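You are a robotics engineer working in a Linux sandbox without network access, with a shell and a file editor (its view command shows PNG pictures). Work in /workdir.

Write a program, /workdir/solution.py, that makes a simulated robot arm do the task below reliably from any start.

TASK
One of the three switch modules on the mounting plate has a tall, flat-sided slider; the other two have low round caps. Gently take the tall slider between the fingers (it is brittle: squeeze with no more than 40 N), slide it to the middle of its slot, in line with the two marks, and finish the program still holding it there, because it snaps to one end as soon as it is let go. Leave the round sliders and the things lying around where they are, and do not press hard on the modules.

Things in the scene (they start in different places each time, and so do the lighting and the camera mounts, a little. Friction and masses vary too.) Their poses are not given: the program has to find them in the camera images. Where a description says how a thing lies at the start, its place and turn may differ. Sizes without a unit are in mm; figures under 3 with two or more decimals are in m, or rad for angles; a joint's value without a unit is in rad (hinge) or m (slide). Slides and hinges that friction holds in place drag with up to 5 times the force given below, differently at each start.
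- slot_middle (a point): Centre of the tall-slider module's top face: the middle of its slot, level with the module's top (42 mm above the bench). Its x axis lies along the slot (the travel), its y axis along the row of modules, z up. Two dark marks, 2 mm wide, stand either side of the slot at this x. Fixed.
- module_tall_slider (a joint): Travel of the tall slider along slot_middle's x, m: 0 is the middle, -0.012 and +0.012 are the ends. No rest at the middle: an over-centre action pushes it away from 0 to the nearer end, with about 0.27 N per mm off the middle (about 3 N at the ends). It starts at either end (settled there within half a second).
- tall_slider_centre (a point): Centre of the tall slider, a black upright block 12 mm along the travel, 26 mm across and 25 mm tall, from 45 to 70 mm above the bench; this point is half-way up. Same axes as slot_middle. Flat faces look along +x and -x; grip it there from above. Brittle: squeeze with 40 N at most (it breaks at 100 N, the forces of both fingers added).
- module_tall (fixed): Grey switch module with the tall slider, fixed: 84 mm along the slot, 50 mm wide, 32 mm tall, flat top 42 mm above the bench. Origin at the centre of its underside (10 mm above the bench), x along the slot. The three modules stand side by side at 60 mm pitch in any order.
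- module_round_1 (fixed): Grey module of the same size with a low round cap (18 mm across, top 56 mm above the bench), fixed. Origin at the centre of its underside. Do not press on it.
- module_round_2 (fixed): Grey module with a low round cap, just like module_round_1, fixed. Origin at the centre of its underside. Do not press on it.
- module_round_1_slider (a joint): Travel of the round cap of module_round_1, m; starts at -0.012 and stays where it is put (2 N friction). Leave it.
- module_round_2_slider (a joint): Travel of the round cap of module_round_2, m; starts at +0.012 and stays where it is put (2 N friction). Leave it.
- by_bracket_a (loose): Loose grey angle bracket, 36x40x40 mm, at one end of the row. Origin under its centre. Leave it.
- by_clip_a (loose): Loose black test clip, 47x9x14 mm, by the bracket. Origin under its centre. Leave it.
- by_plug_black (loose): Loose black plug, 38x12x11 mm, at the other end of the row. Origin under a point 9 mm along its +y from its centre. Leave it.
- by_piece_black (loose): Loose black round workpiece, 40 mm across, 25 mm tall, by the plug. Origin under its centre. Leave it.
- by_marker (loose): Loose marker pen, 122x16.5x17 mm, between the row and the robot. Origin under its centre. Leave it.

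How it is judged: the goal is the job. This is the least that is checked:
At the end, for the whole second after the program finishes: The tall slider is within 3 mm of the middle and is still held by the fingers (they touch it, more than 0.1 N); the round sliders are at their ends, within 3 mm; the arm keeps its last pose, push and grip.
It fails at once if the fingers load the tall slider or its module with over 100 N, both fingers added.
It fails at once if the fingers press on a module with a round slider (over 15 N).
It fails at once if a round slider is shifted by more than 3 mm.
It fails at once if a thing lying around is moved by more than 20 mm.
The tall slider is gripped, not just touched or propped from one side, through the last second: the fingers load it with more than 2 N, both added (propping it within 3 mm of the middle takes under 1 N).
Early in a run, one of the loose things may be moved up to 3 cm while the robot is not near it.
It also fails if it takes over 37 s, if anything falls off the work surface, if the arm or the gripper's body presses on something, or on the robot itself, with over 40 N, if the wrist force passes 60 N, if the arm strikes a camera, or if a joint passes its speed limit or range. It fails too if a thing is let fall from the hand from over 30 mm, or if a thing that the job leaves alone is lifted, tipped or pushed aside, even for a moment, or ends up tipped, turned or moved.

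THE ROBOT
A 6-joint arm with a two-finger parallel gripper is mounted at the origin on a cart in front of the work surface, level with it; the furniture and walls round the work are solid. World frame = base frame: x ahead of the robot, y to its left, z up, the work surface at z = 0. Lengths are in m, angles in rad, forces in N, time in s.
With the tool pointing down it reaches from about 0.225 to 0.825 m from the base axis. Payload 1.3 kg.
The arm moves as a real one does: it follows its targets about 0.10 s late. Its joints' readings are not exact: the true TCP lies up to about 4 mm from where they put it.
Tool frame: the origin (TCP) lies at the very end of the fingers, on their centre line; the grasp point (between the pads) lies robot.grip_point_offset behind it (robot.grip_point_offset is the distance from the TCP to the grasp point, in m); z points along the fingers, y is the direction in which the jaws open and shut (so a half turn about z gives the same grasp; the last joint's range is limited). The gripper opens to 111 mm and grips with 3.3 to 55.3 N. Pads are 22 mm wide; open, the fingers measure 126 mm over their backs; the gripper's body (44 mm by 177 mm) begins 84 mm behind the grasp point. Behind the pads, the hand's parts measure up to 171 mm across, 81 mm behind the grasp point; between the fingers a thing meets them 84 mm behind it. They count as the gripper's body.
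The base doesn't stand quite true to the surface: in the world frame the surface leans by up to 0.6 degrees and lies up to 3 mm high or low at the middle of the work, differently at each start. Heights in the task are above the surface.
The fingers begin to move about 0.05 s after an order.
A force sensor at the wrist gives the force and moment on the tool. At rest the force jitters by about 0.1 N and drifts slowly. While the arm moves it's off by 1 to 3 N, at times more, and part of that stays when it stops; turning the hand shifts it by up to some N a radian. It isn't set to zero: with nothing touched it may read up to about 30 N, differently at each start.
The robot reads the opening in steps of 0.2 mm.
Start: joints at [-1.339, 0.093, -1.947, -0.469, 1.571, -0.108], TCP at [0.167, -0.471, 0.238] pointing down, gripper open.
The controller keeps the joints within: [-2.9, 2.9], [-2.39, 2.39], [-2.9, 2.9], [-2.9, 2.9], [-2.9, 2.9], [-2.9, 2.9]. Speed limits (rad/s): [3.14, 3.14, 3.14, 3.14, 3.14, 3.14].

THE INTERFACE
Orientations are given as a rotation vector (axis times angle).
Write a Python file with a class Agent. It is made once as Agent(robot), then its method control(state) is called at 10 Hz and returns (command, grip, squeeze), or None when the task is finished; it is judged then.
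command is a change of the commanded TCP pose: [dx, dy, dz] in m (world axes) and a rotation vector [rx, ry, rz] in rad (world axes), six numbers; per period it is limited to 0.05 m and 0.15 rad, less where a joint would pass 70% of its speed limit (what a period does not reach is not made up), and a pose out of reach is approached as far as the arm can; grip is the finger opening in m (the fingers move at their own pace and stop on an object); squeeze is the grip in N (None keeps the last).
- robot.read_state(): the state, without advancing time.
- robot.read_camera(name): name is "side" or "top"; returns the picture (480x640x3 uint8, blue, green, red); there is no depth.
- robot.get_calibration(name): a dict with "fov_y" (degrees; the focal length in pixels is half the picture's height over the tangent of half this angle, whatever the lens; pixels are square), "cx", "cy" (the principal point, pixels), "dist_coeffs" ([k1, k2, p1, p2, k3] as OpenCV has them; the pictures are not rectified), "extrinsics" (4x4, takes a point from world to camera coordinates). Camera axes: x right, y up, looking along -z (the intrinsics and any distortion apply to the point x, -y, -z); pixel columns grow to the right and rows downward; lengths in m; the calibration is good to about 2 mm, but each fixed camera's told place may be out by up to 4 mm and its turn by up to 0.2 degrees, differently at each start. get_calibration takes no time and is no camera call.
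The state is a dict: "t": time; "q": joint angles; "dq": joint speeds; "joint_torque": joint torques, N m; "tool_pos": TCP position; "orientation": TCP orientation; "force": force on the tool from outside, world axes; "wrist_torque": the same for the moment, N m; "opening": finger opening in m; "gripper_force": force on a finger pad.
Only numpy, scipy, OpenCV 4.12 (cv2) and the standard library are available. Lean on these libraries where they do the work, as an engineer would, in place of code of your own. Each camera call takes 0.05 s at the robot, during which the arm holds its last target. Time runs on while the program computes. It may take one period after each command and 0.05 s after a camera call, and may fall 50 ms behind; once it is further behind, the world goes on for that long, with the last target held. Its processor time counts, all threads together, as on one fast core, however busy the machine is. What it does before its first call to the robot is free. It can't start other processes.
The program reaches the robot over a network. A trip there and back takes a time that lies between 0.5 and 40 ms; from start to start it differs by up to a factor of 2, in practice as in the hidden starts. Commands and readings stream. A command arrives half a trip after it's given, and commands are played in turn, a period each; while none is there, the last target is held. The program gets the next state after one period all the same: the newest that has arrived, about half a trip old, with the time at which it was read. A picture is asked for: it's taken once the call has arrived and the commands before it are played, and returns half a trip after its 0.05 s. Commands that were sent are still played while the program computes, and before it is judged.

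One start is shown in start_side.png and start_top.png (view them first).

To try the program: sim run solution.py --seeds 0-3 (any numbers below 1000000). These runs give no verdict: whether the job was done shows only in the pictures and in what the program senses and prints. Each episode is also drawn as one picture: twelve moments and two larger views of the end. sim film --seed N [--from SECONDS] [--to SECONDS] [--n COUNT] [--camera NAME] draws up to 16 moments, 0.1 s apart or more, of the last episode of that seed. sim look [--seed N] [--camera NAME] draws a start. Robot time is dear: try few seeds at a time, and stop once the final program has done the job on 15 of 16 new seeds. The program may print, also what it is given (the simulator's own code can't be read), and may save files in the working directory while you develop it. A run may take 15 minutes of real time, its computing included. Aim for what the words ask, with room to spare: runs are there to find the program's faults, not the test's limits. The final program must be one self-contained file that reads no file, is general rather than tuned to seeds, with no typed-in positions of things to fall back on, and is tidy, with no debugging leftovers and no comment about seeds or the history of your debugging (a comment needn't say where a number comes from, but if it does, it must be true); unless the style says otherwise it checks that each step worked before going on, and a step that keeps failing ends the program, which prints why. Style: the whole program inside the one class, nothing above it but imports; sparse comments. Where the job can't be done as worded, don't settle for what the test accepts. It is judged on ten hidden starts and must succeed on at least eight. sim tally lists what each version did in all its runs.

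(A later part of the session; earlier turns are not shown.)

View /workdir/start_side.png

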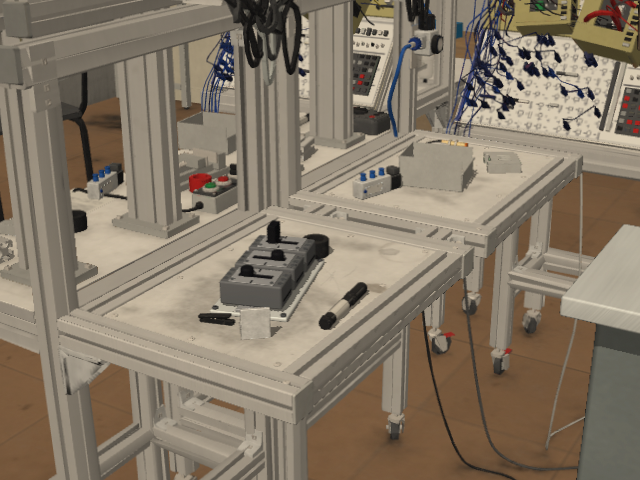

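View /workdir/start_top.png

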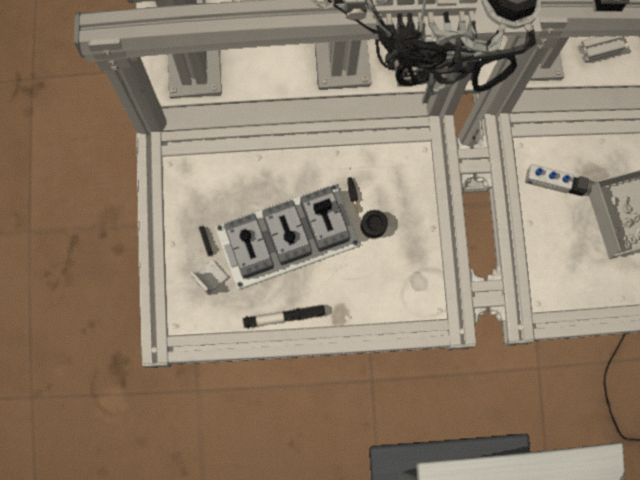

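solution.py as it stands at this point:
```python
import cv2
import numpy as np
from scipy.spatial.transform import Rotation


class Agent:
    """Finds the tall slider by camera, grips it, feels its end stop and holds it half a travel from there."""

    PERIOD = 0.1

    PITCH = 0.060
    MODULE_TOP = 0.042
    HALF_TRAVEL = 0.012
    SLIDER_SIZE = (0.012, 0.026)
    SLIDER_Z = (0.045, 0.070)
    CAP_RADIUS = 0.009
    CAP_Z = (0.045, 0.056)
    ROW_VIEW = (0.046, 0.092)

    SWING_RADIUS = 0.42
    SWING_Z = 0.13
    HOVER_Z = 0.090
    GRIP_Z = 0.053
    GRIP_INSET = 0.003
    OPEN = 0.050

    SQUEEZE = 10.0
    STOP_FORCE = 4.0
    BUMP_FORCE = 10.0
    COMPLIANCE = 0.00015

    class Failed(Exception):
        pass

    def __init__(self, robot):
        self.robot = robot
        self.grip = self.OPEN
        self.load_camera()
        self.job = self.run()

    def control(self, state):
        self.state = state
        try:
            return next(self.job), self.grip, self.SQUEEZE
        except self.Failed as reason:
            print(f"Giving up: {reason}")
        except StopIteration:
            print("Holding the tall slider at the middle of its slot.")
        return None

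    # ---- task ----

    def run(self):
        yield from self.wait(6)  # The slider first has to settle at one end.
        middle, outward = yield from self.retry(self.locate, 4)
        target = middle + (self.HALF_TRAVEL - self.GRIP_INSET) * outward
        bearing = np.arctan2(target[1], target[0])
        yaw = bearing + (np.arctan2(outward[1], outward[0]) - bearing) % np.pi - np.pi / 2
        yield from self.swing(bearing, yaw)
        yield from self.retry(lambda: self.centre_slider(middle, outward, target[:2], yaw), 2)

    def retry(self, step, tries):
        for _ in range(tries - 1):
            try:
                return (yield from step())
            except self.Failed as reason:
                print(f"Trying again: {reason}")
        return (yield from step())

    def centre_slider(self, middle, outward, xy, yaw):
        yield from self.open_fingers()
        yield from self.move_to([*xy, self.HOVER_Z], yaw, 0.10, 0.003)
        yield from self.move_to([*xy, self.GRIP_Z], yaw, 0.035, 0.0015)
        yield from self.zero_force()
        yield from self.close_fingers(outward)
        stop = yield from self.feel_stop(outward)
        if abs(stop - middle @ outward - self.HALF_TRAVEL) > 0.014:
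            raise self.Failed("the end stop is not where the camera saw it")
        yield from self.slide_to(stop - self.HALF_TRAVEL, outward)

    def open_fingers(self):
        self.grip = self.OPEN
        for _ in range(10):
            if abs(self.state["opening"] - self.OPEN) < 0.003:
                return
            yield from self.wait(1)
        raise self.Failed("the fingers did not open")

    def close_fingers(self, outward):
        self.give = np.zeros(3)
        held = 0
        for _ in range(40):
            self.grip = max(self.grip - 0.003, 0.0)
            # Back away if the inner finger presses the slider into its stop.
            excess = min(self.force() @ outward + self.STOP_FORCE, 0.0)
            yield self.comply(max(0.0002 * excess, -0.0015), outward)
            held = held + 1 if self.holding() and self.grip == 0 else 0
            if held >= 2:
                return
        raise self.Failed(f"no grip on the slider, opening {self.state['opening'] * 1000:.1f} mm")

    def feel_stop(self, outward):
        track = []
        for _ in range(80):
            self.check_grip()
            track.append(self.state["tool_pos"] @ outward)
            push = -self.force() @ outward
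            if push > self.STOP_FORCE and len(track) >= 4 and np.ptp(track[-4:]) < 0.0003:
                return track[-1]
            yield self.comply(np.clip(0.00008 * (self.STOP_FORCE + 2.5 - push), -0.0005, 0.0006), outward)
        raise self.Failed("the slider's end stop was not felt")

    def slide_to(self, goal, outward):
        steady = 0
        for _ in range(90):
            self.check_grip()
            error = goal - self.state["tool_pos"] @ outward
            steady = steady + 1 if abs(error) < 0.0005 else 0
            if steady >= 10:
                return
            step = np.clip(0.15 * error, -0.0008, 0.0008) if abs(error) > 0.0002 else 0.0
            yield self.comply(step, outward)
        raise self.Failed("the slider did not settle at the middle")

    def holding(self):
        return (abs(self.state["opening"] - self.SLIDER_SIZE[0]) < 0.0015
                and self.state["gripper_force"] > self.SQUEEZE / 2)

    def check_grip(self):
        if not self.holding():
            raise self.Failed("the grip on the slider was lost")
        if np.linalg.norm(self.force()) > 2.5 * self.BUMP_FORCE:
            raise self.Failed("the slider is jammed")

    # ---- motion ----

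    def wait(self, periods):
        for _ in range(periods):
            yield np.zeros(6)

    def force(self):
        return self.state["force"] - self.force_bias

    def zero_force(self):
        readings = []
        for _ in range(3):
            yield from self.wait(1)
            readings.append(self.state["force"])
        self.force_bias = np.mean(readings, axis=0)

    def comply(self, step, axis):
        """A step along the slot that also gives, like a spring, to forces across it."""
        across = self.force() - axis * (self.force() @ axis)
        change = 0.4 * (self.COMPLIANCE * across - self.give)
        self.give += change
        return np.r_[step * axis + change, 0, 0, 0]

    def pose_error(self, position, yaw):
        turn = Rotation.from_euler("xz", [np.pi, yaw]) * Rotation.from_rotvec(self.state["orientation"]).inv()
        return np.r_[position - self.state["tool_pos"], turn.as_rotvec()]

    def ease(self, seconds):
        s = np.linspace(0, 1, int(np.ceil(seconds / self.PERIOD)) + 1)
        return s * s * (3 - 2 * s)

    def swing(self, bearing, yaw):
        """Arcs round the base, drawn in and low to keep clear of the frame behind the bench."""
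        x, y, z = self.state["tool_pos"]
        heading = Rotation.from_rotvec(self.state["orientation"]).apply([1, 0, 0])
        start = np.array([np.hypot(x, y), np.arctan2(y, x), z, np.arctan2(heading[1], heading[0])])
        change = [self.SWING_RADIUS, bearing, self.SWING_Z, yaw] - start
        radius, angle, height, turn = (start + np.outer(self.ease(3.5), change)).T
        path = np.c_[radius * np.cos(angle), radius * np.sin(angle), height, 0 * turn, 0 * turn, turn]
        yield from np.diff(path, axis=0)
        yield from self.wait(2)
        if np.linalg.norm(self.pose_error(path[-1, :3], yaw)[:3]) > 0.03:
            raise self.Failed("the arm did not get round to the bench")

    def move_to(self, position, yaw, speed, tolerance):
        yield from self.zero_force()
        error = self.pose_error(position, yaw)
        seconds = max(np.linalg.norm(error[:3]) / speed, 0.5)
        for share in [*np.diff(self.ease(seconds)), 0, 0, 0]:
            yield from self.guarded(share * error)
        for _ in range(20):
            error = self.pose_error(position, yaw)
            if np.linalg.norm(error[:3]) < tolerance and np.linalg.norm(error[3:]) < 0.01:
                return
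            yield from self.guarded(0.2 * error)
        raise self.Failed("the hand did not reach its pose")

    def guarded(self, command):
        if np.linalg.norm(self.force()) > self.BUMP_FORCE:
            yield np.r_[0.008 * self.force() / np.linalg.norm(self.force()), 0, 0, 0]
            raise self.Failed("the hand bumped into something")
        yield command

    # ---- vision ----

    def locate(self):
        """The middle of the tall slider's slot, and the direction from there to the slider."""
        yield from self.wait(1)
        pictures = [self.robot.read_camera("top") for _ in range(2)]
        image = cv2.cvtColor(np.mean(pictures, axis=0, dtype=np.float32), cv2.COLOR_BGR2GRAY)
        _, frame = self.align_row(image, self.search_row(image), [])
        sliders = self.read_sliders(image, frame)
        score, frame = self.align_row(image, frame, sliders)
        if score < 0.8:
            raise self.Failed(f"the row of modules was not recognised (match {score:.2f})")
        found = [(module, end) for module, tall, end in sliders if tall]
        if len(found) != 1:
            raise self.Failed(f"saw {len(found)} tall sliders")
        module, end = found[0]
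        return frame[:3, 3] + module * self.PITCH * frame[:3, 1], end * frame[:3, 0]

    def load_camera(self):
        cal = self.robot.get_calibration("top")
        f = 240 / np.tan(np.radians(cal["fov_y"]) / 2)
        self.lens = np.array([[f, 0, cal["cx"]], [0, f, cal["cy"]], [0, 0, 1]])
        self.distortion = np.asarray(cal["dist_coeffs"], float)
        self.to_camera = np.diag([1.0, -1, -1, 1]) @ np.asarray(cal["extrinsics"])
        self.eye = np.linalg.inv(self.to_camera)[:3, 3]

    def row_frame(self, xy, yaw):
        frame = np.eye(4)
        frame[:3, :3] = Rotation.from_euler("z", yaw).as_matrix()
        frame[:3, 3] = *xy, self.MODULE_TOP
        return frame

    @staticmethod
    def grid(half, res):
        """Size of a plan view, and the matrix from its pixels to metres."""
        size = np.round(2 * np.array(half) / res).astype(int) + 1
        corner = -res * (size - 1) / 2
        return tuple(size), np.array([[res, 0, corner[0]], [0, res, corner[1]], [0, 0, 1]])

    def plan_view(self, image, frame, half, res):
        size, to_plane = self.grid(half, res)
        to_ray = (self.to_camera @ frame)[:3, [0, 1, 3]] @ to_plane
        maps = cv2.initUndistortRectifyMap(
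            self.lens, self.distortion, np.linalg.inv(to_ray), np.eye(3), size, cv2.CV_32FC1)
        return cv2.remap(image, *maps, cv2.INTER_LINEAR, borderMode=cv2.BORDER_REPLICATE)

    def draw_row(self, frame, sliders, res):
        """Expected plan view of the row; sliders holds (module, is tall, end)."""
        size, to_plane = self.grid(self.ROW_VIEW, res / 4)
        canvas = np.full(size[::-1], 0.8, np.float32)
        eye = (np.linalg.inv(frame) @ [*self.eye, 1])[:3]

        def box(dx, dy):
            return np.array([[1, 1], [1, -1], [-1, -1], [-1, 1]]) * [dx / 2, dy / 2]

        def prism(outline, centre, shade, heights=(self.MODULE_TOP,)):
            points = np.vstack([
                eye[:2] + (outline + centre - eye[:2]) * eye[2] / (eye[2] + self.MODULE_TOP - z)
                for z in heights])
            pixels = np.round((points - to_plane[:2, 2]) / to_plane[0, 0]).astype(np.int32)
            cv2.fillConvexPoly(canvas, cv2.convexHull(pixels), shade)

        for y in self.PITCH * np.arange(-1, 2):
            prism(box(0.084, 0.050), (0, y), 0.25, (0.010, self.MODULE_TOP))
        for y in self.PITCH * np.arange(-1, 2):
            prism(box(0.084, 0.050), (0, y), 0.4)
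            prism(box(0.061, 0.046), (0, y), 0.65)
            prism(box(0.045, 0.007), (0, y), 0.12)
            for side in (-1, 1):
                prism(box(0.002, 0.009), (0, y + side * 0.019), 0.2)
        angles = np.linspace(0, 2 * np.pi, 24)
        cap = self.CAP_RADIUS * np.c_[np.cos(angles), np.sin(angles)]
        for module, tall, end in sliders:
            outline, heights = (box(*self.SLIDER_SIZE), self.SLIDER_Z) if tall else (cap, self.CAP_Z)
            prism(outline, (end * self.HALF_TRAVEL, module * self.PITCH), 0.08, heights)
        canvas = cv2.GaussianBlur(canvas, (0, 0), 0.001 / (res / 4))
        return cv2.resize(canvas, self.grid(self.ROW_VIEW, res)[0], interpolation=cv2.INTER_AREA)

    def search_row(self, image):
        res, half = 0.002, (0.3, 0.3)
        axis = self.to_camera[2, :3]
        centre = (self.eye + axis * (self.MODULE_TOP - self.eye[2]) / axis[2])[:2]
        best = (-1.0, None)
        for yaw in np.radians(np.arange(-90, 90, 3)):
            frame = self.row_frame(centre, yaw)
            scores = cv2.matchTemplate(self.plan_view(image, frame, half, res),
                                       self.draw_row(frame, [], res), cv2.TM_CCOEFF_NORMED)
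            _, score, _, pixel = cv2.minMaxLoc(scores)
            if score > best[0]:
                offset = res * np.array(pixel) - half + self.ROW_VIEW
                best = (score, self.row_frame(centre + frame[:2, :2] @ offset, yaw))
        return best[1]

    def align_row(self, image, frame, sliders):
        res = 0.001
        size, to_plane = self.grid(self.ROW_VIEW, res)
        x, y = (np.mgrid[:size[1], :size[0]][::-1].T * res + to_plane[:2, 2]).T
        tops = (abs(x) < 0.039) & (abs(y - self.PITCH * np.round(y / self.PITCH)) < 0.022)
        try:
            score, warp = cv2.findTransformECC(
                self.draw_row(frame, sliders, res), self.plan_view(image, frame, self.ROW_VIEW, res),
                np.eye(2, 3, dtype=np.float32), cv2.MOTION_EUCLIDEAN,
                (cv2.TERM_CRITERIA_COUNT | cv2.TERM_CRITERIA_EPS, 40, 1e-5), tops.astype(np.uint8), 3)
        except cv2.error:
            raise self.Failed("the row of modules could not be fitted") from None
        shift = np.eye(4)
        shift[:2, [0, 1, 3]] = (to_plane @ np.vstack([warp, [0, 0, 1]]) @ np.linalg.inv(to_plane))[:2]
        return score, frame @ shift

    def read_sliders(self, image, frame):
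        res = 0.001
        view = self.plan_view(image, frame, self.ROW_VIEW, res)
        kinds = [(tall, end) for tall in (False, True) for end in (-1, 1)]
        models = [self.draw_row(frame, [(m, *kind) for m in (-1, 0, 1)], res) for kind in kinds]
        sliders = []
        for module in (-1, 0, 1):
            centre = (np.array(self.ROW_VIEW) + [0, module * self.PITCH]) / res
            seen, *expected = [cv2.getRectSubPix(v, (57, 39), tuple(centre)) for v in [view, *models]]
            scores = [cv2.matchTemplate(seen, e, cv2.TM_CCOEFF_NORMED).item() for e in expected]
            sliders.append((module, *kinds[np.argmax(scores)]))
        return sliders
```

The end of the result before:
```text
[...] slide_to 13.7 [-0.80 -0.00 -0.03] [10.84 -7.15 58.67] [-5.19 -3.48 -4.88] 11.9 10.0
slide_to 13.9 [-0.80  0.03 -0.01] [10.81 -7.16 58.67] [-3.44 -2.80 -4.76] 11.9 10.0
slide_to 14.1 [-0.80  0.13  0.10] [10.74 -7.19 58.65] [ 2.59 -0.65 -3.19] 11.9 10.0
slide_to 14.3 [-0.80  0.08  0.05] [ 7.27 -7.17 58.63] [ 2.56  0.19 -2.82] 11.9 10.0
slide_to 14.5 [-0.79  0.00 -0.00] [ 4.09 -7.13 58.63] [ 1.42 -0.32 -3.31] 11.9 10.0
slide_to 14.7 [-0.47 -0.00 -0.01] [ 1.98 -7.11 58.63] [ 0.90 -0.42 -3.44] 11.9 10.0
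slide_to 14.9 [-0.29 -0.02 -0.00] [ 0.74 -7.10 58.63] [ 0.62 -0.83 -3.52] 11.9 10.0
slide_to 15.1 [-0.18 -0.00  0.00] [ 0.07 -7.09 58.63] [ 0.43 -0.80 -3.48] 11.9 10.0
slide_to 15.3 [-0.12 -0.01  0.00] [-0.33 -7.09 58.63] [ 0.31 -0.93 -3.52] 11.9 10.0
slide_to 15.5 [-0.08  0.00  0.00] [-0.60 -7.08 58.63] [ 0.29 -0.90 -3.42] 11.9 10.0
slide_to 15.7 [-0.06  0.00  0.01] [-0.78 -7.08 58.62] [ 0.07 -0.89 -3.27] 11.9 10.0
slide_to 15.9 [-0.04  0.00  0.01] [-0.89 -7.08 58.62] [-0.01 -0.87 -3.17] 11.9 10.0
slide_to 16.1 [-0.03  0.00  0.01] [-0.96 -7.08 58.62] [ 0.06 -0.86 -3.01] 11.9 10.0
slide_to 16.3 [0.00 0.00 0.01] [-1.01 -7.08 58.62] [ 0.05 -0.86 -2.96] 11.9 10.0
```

```bash
cd /workdir; python3 - <<'E'
s=open('solution.py').read()
s=s.replace('''        except StopIteration:
            print("Holding the tall slider at the middle of its slot.")
''','''        except StopIteration:
            pass
''')
s=s.replace('''            return next(self.job), self.grip, self.SQUEEZE
        except self.Failed as reason:
            print(f"Giving up: {reason}")
        except StopIteration:
            pass
        return None
''','''            command = next(self.job, None)
        except self.Failed as reason:
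            print(f"Giving up: {reason}")
            return None
        return None if command is None else (command, self.grip, self.SQUEEZE)
''')
s=s.replace('''        yield from self.slide_to(stop - self.HALF_TRAVEL, outward)
''','''        yield from self.slide_to(stop - self.HALF_TRAVEL, outward)
        print(f"Holding the slider {(stop - self.state['tool_pos'] @ outward) * 1000:.1f} mm from its stop; "
              f"grip {self.state['gripper_force']:.1f} N, force along the slot {self.force() @ outward:.2f} N.")
''')
open('solution.py','w').write(s)
E
sim run solution.py --seeds 100-107 | grep -v drawn; cat solution.py
```

```text
seed 100: ran (18.23 s, 0.16 s of it while the program computed)
  peaks (forces smoothed over 0.04 s; joint_speed as a share of its limit): {'wrist_N': 10.78, 'joint_speed': 0.25}
  printed:
    Holding the slider 11.9 mm from its stop; grip 10.0 N, force along the slot 0.19 N.
seed 101: ran (15.94 s, 0.17 s of it while the program computed)
  peaks (forces smoothed over 0.04 s; joint_speed as a share of its limit): {'wrist_N': 8.85, 'joint_speed': 0.23}
  printed:
    Holding the slider 11.8 mm from its stop; grip 10.0 N, force along the slot 0.29 N.
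seed 102: ran (16.75 s, 0.18 s of it while the program computed)
  peaks (forces smoothed over 0.04 s; joint_speed as a share of its limit): {'wrist_N': 7.69, 'joint_speed': 0.26}
  printed:
    Holding the slider 11.8 mm from its stop; grip 10.0 N, force along the slot 0.13 N.
seed 103: ran (17.86 s, 0.17 s of it while the program computed)
  peaks (forces smoothed over 0.04 s; joint_speed as a share of its limit): {'wrist_N': 8.95, 'joint_speed': 0.24}
  printed:
    Holding the slider 11.9 mm from its stop; grip 10.0 N, force along the slot 0.11 N.
seed 104: ran (16.24 s, 0.17 s of it while the program computed)
  peaks (forces smoothed over 0.04 s; joint_speed as a share of its limit): {'wrist_N': 11.83, 'joint_speed': 0.25}
  printed:
    Holding the slider 11.9 mm from its stop; grip 10.0 N, force along the slot 0.08 N.
seed 105: ran (15.65 s, 0.17 s of it while the program computed)
  peaks (forces smoothed over 0.04 s; joint_speed as a share of its limit): {'wrist_N': 8.97, 'joint_speed': 0.23}
  printed:
    Holding the slider 11.9 mm from its stop; grip 10.0 N, force along the slot 0.09 N.
seed 106: ran (15.73 s, 0.15 s of it while the program computed)
  peaks (forces smoothed over 0.04 s; joint_speed as a share of its limit): {'wrist_N': 7.41, 'joint_speed': 0.25}
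  printed:
    Holding the slider 11.9 mm from its stop; grip 10.0 N, force along the slot 0.22 N.
seed 107: ran (16.46 s, 0.18 s of it while the program computed)
  peaks (forces smoothed over 0.04 s; joint_speed as a share of its limit): {'wrist_N': 7.26, 'joint_speed': 0.23}
  printed:
    Holding the slider 11.9 mm from its stop; grip 10.0 N, force along the slot 0.01 N.
8 run
import cv2
import numpy as np
from scipy.spatial.transform import Rotation


class Agent:
    """Finds the tall slider by camera, grips it, feels its end stop and holds it half a travel from there."""

    PERIOD = 0.1

    PITCH = 0.060
    MODULE_TOP = 0.042
    HALF_TRAVEL = 0.012
    SLIDER_SIZE = (0.012, 0.026)
    SLIDER_Z = (0.045, 0.070)
    CAP_RADIUS = 0.009
    CAP_Z = (0.045, 0.056)
    ROW_VIEW = (0.046, 0.092)

    SWING_RADIUS = 0.42
    SWING_Z = 0.13
    HOVER_Z = 0.090
    GRIP_Z = 0.053
    GRIP_INSET = 0.003
    OPEN = 0.050

    SQUEEZE = 10.0
    STOP_FORCE = 4.0
    BUMP_FORCE = 10.0
    COMPLIANCE = 0.00015

    class Failed(Exception):
        pass

    def __init__(self, robot):
        self.robot = robot
        self.grip = self.OPEN
        self.load_camera()
        self.job = self.run()

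    def control(self, state):
        self.state = state
        try:
            command = next(self.job, None)
        except self.Failed as reason:
            print(f"Giving up: {reason}")
            return None
        return None if command is None else (command, self.grip, self.SQUEEZE)

    # ---- task ----

    def run(self):
        yield from self.wait(6)  # The slider first has to settle at one end.
        middle, outward = yield from self.retry(self.locate, 4)
        target = middle + (self.HALF_TRAVEL - self.GRIP_INSET) * outward
        bearing = np.arctan2(target[1], target[0])
        yaw = bearing + (np.arctan2(outward[1], outward[0]) - bearing) % np.pi - np.pi / 2
        yield from self.swing(bearing, yaw)
        yield from self.retry(lambda: self.centre_slider(middle, outward, target[:2], yaw), 2)

    def retry(self, step, tries):
        for _ in range(tries - 1):
            try:
                return (yield from step())
            except self.Failed as reason:
                print(f"Trying again: {reason}")
        return (yield from step())

    def centre_slider(self, middle, outward, xy, yaw):
        yield from self.open_fingers()
        yield from self.move_to([*xy, self.HOVER_Z], yaw, 0.10, 0.003)
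        yield from self.move_to([*xy, self.GRIP_Z], yaw, 0.035, 0.0015)
        yield from self.zero_force()
        yield from self.close_fingers(outward)
        stop = yield from self.feel_stop(outward)
        if abs(stop - middle @ outward - self.HALF_TRAVEL) > 0.014:
            raise self.Failed("the end stop is not where the camera saw it")
        yield from self.slide_to(stop - self.HALF_TRAVEL, outward)
        print(f"Holding the slider {(stop - self.state['tool_pos'] @ outward) * 1000:.1f} mm from its stop; "
              f"grip {self.state['gripper_force']:.1f} N, force along the slot {self.force() @ outward:.2f} N.")

    def open_fingers(self):
        self.grip = self.OPEN
        for _ in range(10):
            if abs(self.state["opening"] - self.OPEN) < 0.003:
                return
            yield from self.wait(1)
        raise self.Failed("the fingers did not open")

    def close_fingers(self, outward):
        self.give = np.zeros(3)
        held = 0
        for _ in range(40):
            self.grip = max(self.grip - 0.003, 0.0)
            # Back away if the inner finger presses the slider into its stop.
            excess = min(self.force() @ outward + self.STOP_FORCE, 0.0)
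            yield self.comply(max(0.0002 * excess, -0.0015), outward)
            held = held + 1 if self.holding() and self.grip == 0 else 0
            if held >= 2:
                return
        raise self.Failed(f"no grip on the slider, opening {self.state['opening'] * 1000:.1f} mm")

    def feel_stop(self, outward):
        track = []
        for _ in range(80):
            self.check_grip()
            track.append(self.state["tool_pos"] @ outward)
            push = -self.force() @ outward
            if push > self.STOP_FORCE and len(track) >= 4 and np.ptp(track[-4:]) < 0.0003:
                return track[-1]
            yield self.comply(np.clip(0.00008 * (self.STOP_FORCE + 2.5 - push), -0.0005, 0.0006), outward)
        raise self.Failed("the slider's end stop was not felt")

    def slide_to(self, goal, outward):
        steady = 0
        for _ in range(90):
            self.check_grip()
            error = goal - self.state["tool_pos"] @ outward
            steady = steady + 1 if abs(error) < 0.0005 else 0
            if steady >= 10:
                return
            step = np.clip(0.15 * error, -0.0008, 0.0008) if abs(error) > 0.0002 else 0.0
            yield self.comply(step, outward)
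        raise self.Failed("the slider did not settle at the middle")

    def holding(self):
        return (abs(self.state["opening"] - self.SLIDER_SIZE[0]) < 0.0015
                and self.state["gripper_force"] > self.SQUEEZE / 2)

    def check_grip(self):
        if not self.holding():
            raise self.Failed("the grip on the slider was lost")
        if np.linalg.norm(self.force()) > 2.5 * self.BUMP_FORCE:
            raise self.Failed("the slider is jammed")

    # ---- motion ----

    def wait(self, periods):
        for _ in range(periods):
            yield np.zeros(6)

    def force(self):
        return self.state["force"] - self.force_bias

    def zero_force(self):
        readings = []
        for _ in range(3):
            yield from self.wait(1)
            readings.append(self.state["force"])
        self.force_bias = np.mean(readings, axis=0)

    def comply(self, step, axis):
        """A step along the slot that also gives, like a spring, to forces across it."""
        across = self.force() - axis * (self.force() @ axis)
        change = 0.4 * (self.COMPLIANCE * across - self.give)
        self.give += change
        return np.r_[step * axis + change, 0, 0, 0]

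    def pose_error(self, position, yaw):
        turn = Rotation.from_euler("xz", [np.pi, yaw]) * Rotation.from_rotvec(self.state["orientation"]).inv()
        return np.r_[position - self.state["tool_pos"], turn.as_rotvec()]

    def ease(self, seconds):
        s = np.linspace(0, 1, int(np.ceil(seconds / self.PERIOD)) + 1)
        return s * s * (3 - 2 * s)

    def swing(self, bearing, yaw):
        """Arcs round the base, drawn in and low to keep clear of the frame behind the bench."""
        x, y, z = self.state["tool_pos"]
        heading = Rotation.from_rotvec(self.state["orientation"]).apply([1, 0, 0])
        start = np.array([np.hypot(x, y), np.arctan2(y, x), z, np.arctan2(heading[1], heading[0])])
        change = [self.SWING_RADIUS, bearing, self.SWING_Z, yaw] - start
        radius, angle, height, turn = (start + np.outer(self.ease(3.5), change)).T
        path = np.c_[radius * np.cos(angle), radius * np.sin(angle), height, 0 * turn, 0 * turn, turn]
        yield from np.diff(path, axis=0)
        yield from self.wait(2)
        if np.linalg.norm(self.pose_error(path[-1, :3], yaw)[:3]) > 0.03:
            raise self.Failed("the arm did not get round to the bench")

    def move_to(self, position, yaw, speed, tolerance):
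        yield from self.zero_force()
        error = self.pose_error(position, yaw)
        seconds = max(np.linalg.norm(error[:3]) / speed, 0.5)
        for share in [*np.diff(self.ease(seconds)), 0, 0, 0]:
            yield from self.guarded(share * error)
        for _ in range(20):
            error = self.pose_error(position, yaw)
            if np.linalg.norm(error[:3]) < tolerance and np.linalg.norm(error[3:]) < 0.01:
                return
            yield from self.guarded(0.2 * error)
        raise self.Failed("the hand did not reach its pose")

    def guarded(self, command):
        if np.linalg.norm(self.force()) > self.BUMP_FORCE:
            yield np.r_[0.008 * self.force() / np.linalg.norm(self.force()), 0, 0, 0]
            raise self.Failed("the hand bumped into something")
        yield command

    # ---- vision ----

    def locate(self):
        """The middle of the tall slider's slot, and the direction from there to the slider."""
        yield from self.wait(1)
        pictures = [self.robot.read_camera("top") for _ in range(2)]
        image = cv2.cvtColor(np.mean(pictures, axis=0, dtype=np.float32), cv2.COLOR_BGR2GRAY)
        _, frame = self.align_row(image, self.search_row(image), [])
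        sliders = self.read_sliders(image, frame)
        score, frame = self.align_row(image, frame, sliders)
        if score < 0.8:
            raise self.Failed(f"the row of modules was not recognised (match {score:.2f})")
        found = [(module, end) for module, tall, end in sliders if tall]
        if len(found) != 1:
            raise self.Failed(f"saw {len(found)} tall sliders")
        module, end = found[0]
        return frame[:3, 3] + module * self.PITCH * frame[:3, 1], end * frame[:3, 0]

    def load_camera(self):
        cal = self.robot.get_calibration("top")
        f = 240 / np.tan(np.radians(cal["fov_y"]) / 2)
        self.lens = np.array([[f, 0, cal["cx"]], [0, f, cal["cy"]], [0, 0, 1]])
        self.distortion = np.asarray(cal["dist_coeffs"], float)
        self.to_camera = np.diag([1.0, -1, -1, 1]) @ np.asarray(cal["extrinsics"])
        self.eye = np.linalg.inv(self.to_camera)[:3, 3]

    def row_frame(self, xy, yaw):
        frame = np.eye(4)
        frame[:3, :3] = Rotation.from_euler("z", yaw).as_matrix()
        frame[:3, 3] = *xy, self.MODULE_TOP
        return frame

    @staticmethod
    def grid(half, res):
        """Size of a plan view, and the matrix from its pixels to metres."""
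        size = np.round(2 * np.array(half) / res).astype(int) + 1
        corner = -res * (size - 1) / 2
        return tuple(size), np.array([[res, 0, corner[0]], [0, res, corner[1]], [0, 0, 1]])

    def plan_view(self, image, frame, half, res):
        size, to_plane = self.grid(half, res)
        to_ray = (self.to_camera @ frame)[:3, [0, 1, 3]] @ to_plane
        maps = cv2.initUndistortRectifyMap(
            self.lens, self.distortion, np.linalg.inv(to_ray), np.eye(3), size, cv2.CV_32FC1)
        return cv2.remap(image, *maps, cv2.INTER_LINEAR, borderMode=cv2.BORDER_REPLICATE)

    def draw_row(self, frame, sliders, res):
        """Expected plan view of the row; sliders holds (module, is tall, end)."""
        size, to_plane = self.grid(self.ROW_VIEW, res / 4)
        canvas = np.full(size[::-1], 0.8, np.float32)
        eye = (np.linalg.inv(frame) @ [*self.eye, 1])[:3]

        def box(dx, dy):
            return np.array([[1, 1], [1, -1], [-1, -1], [-1, 1]]) * [dx / 2, dy / 2]

        def prism(outline, centre, shade, heights=(self.MODULE_TOP,)):
            points = np.vstack([
                eye[:2] + (outline + centre - eye[:2]) * eye[2] / (eye[2] + self.MODULE_TOP - z)
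                for z in heights])
            pixels = np.round((points - to_plane[:2, 2]) / to_plane[0, 0]).astype(np.int32)
            cv2.fillConvexPoly(canvas, cv2.convexHull(pixels), shade)

        for y in self.PITCH * np.arange(-1, 2):
            prism(box(0.084, 0.050), (0, y), 0.25, (0.010, self.MODULE_TOP))
        for y in self.PITCH * np.arange(-1, 2):
            prism(box(0.084, 0.050), (0, y), 0.4)
            prism(box(0.061, 0.046), (0, y), 0.65)
            prism(box(0.045, 0.007), (0, y), 0.12)
            for side in (-1, 1):
                prism(box(0.002, 0.009), (0, y + side * 0.019), 0.2)
        angles = np.linspace(0, 2 * np.pi, 24)
        cap = self.CAP_RADIUS * np.c_[np.cos(angles), np.sin(angles)]
        for module, tall, end in sliders:
            outline, heights = (box(*self.SLIDER_SIZE), self.SLIDER_Z) if tall else (cap, self.CAP_Z)
            prism(outline, (end * self.HALF_TRAVEL, module * self.PITCH), 0.08, heights)
        canvas = cv2.GaussianBlur(canvas, (0, 0), 0.001 / (res / 4))
        return cv2.resize(canvas, self.grid(self.ROW_VIEW, res)[0], interpolation=cv2.INTER_AREA)

    def search_row(self, image):
        res, half = 0.002, (0.3, 0.3)
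        axis = self.to_camera[2, :3]
        centre = (self.eye + axis * (self.MODULE_TOP - self.eye[2]) / axis[2])[:2]
        best = (-1.0, None)
        for yaw in np.radians(np.arange(-90, 90, 3)):
            frame = self.row_frame(centre, yaw)
            scores = cv2.matchTemplate(self.plan_view(image, frame, half, res),
                                       self.draw_row(frame, [], res), cv2.TM_CCOEFF_NORMED)
            _, score, _, pixel = cv2.minMaxLoc(scores)
            if score > best[0]:
                offset = res * np.array(pixel) - half + self.ROW_VIEW
                best = (score, self.row_frame(centre + frame[:2, :2] @ offset, yaw))
        return best[1]

    def align_row(self, image, frame, sliders):
        res = 0.001
        size, to_plane = self.grid(self.ROW_VIEW, res)
        x, y = (np.mgrid[:size[1], :size[0]][::-1].T * res + to_plane[:2, 2]).T
        tops = (abs(x) < 0.039) & (abs(y - self.PITCH * np.round(y / self.PITCH)) < 0.022)
        try:
            score, warp = cv2.findTransformECC(
                self.draw_row(frame, sliders, res), self.plan_view(image, frame, self.ROW_VIEW, res),
                np.eye(2, 3, dtype=np.float32), cv2.MOTION_EUCLIDEAN,
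                (cv2.TERM_CRITERIA_COUNT | cv2.TERM_CRITERIA_EPS, 40, 1e-5), tops.astype(np.uint8), 3)
        except cv2.error:
            raise self.Failed("the row of modules could not be fitted") from None
        shift = np.eye(4)
        shift[:2, [0, 1, 3]] = (to_plane @ np.vstack([warp, [0, 0, 1]]) @ np.linalg.inv(to_plane))[:2]
        return score, frame @ shift

    def read_sliders(self, image, frame):
        res = 0.001
        view = self.plan_view(image, frame, self.ROW_VIEW, res)
        kinds = [(tall, end) for tall in (False, True) for end in (-1, 1)]
        models = [self.draw_row(frame, [(m, *kind) for m in (-1, 0, 1)], res) for kind in kinds]
        sliders = []
        for module in (-1, 0, 1):
            centre = (np.array(self.ROW_VIEW) + [0, module * self.PITCH]) / res
            seen, *expected = [cv2.getRectSubPix(v, (57, 39), tuple(centre)) for v in [view, *models]]
            scores = [cv2.matchTemplate(seen, e, cv2.TM_CCOEFF_NORMED).item() for e in expected]
            sliders.append((module, *kinds[np.argmax(scores)]))
        return sliders
```

```bash
cd /workdir; sim run solution.py --seeds 108-115 | grep -v drawn; sim tally; python3 - <<'E'
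import cv2,glob,numpy as np
I=[cv2.imread(glob.glob(f'pics/film_*_{s}.png')[0]) for s in range(100,116)]
T=[cv2.resize(i[850:1010,760:980],None,fx=2.2,fy=2.2,interpolation=cv2.INTER_CUBIC) for i in I]
cv2.imwrite('pics/r.png',np.vstack([np.hstack(T[k:k+4]) for k in range(0,16,4)]))
T=[cv2.resize(i[760:1010,130:450],None,fx=1.4,fy=1.4,interpolation=cv2.INTER_CUBIC) for i in I]
cv2.imwrite('pics/f.png',np.vstack([np.hstack(T[k:k+4]) for k in range(0,16,4)]))
E
```

View /workdir/pics/r.png

View /workdir/pics/f.png

```text
seed 108: ran (17.77 s, 0.19 s of it while the program computed)
  peaks (forces smoothed over 0.04 s; joint_speed as a share of its limit): {'wrist_N': 13.83, 'joint_speed': 0.24}
  printed:
    Holding the slider 11.9 mm from its stop; grip 10.0 N, force along the slot 0.03 N.
seed 109: ran (15.65 s, 0.18 s of it while the program computed)
  peaks (forces smoothed over 0.04 s; joint_speed as a share of its limit): {'wrist_N': 9.7, 'joint_speed': 0.23}
  printed:
    Holding the slider 11.9 mm from its stop; grip 10.0 N, force along the slot 0.16 N.
seed 110: ran (18.77 s, 0.21 s of it while the program computed)
  peaks (forces smoothed over 0.04 s; joint_speed as a share of its limit): {'wrist_N': 6.86, 'joint_speed': 0.25}
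  printed:
    Holding the slider 11.8 mm from its stop; grip 10.0 N, force along the slot 0.10 N.
seed 111: ran (17.49 s, 0.17 s of it while the program computed)
  peaks (forces smoothed over 0.04 s; joint_speed as a share of its limit): {'wrist_N': 8.95, 'joint_speed': 0.22}
  printed:
    Holding the slider 11.9 mm from its stop; grip 10.0 N, force along the slot 0.22 N.
seed 112: ran (18.61 s, 0.19 s of it while the program computed)
  peaks (forces smoothed over 0.04 s; joint_speed as a share of its limit): {'wrist_N': 11.94, 'joint_speed': 0.24}
  printed:
    Holding the slider 12.0 mm from its stop; grip 10.0 N, force along the slot 0.10 N.
seed 113: ran (17.14 s, 0.17 s of it while the program computed)
  peaks (forces smoothed over 0.04 s; joint_speed as a share of its limit): {'wrist_N': 11.0, 'joint_speed': 0.22}
  printed:
    Holding the slider 11.9 mm from its stop; grip 10.0 N, force along the slot 0.14 N.
seed 114: ran (17.97 s, 0.18 s of it while the program computed)
  peaks (forces smoothed over 0.04 s; joint_speed as a share of its limit): {'wrist_N': 8.16, 'joint_speed': 0.26}
  printed:
    Holding the slider 11.8 mm from its stop; grip 10.0 N, force along the slot -0.01 N.
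seed 115: ran (17.64 s, 0.17 s of it while the program computed)
  peaks (forces smoothed over 0.04 s; joint_speed as a share of its limit): {'wrist_N': 8.6, 'joint_speed': 0.23}
  printed:
    Holding the slider 11.9 mm from its stop; grip 10.0 N, force along the slot 0.29 N.
8 run
version 1, grab.py: 12 runs, on seeds 0-11; peak wrist force 2 N, highest fall 0 mm, largest shift of a thing to be left alone 0 mm
version 2, probe.py: 1 runs, on seeds 1; peak wrist force 17 N, highest fall 0 mm, largest shift of a thing to be left alone 0 mm
version 3, dev.py: 4 runs, on seeds 0-3; peak wrist force 21 N, highest fall 0 mm, largest shift of a thing to be left alone 0 mm
version 4, dev.py: 2 runs, on seeds 0,3; peak wrist force 9 N, highest fall 0 mm, largest shift of a thing to be left alone 0 mm
version 5, stress.py: 1 runs, on seeds 5; peak wrist force 19 N, highest fall 0 mm, largest shift of a thing to be left alone 0 mm
version 6, stress.py: 1 runs, on seeds 6; peak wrist force 8 N, highest fall 0 mm, largest shift of a thing to be left alone 0 mm
version 7, solution.py as it stands: 16 runs, on seeds 100-115; peak wrist force 14 N, highest fall 0 mm, largest shift of a thing to be left alone 0 mm
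```

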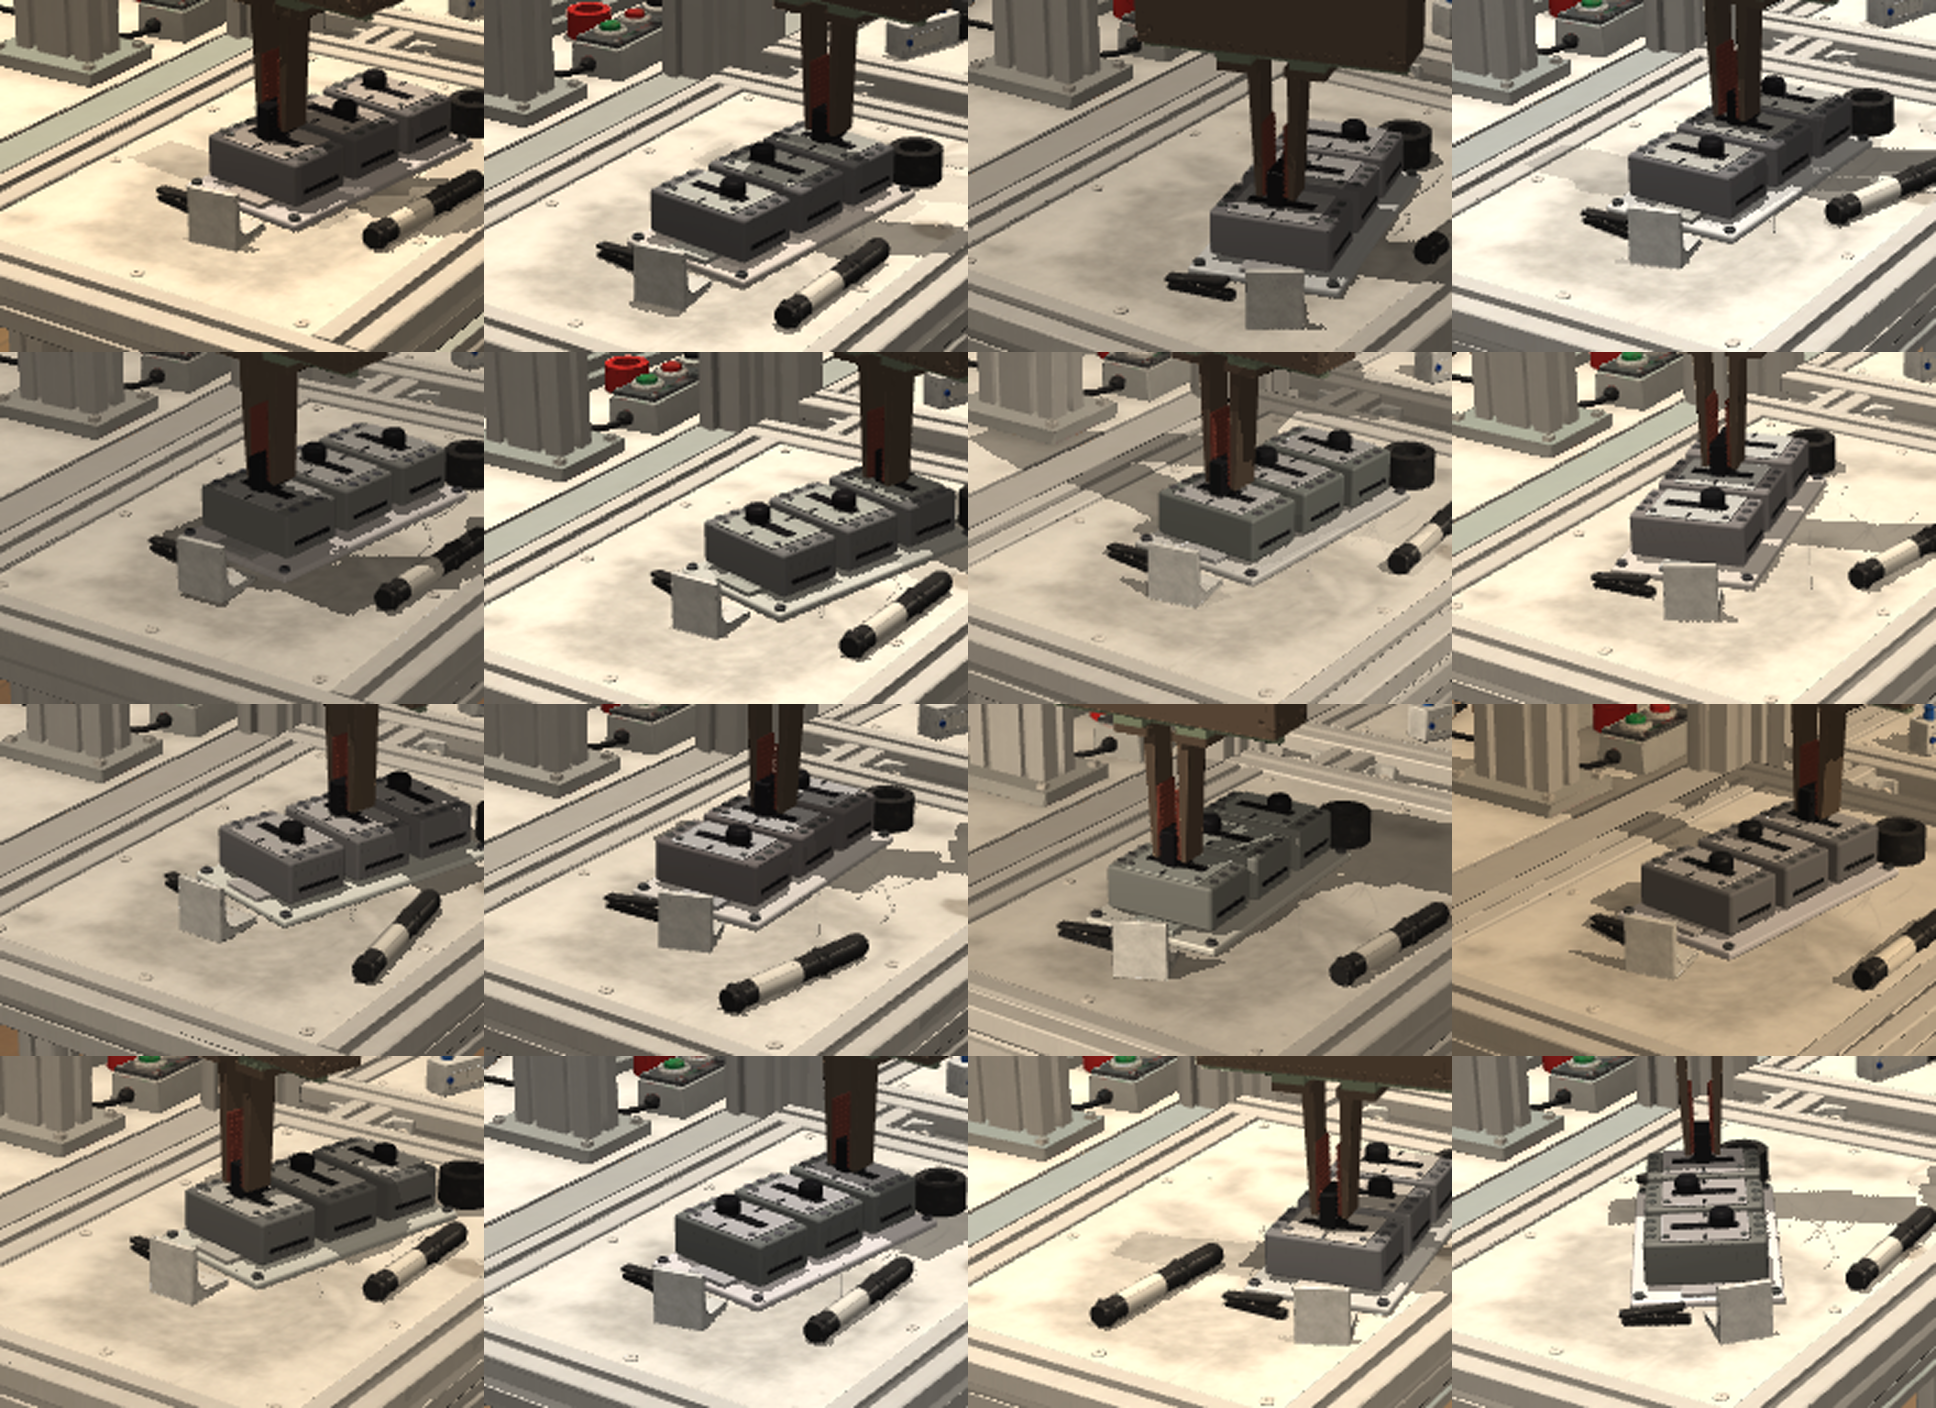

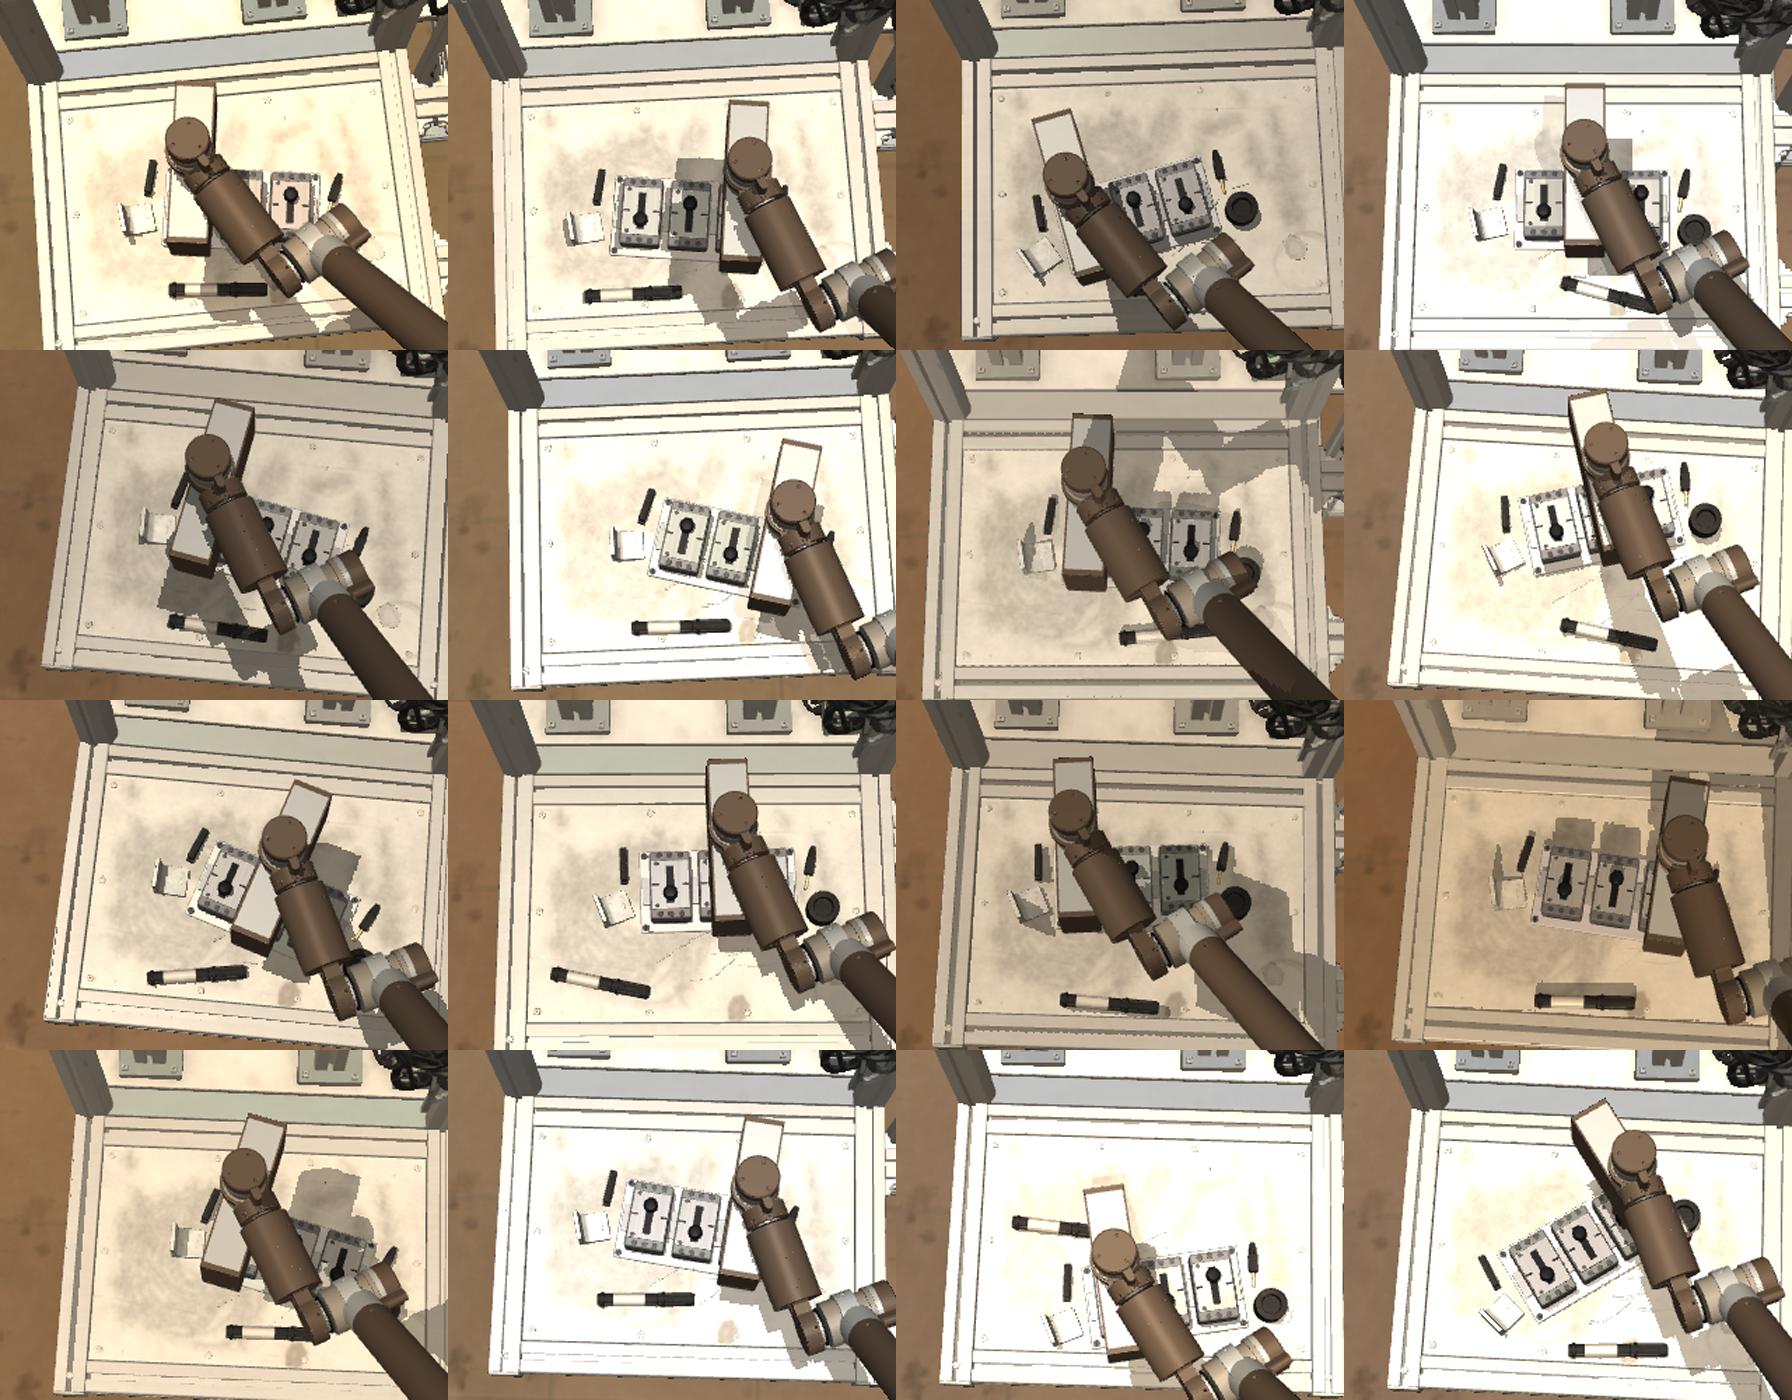

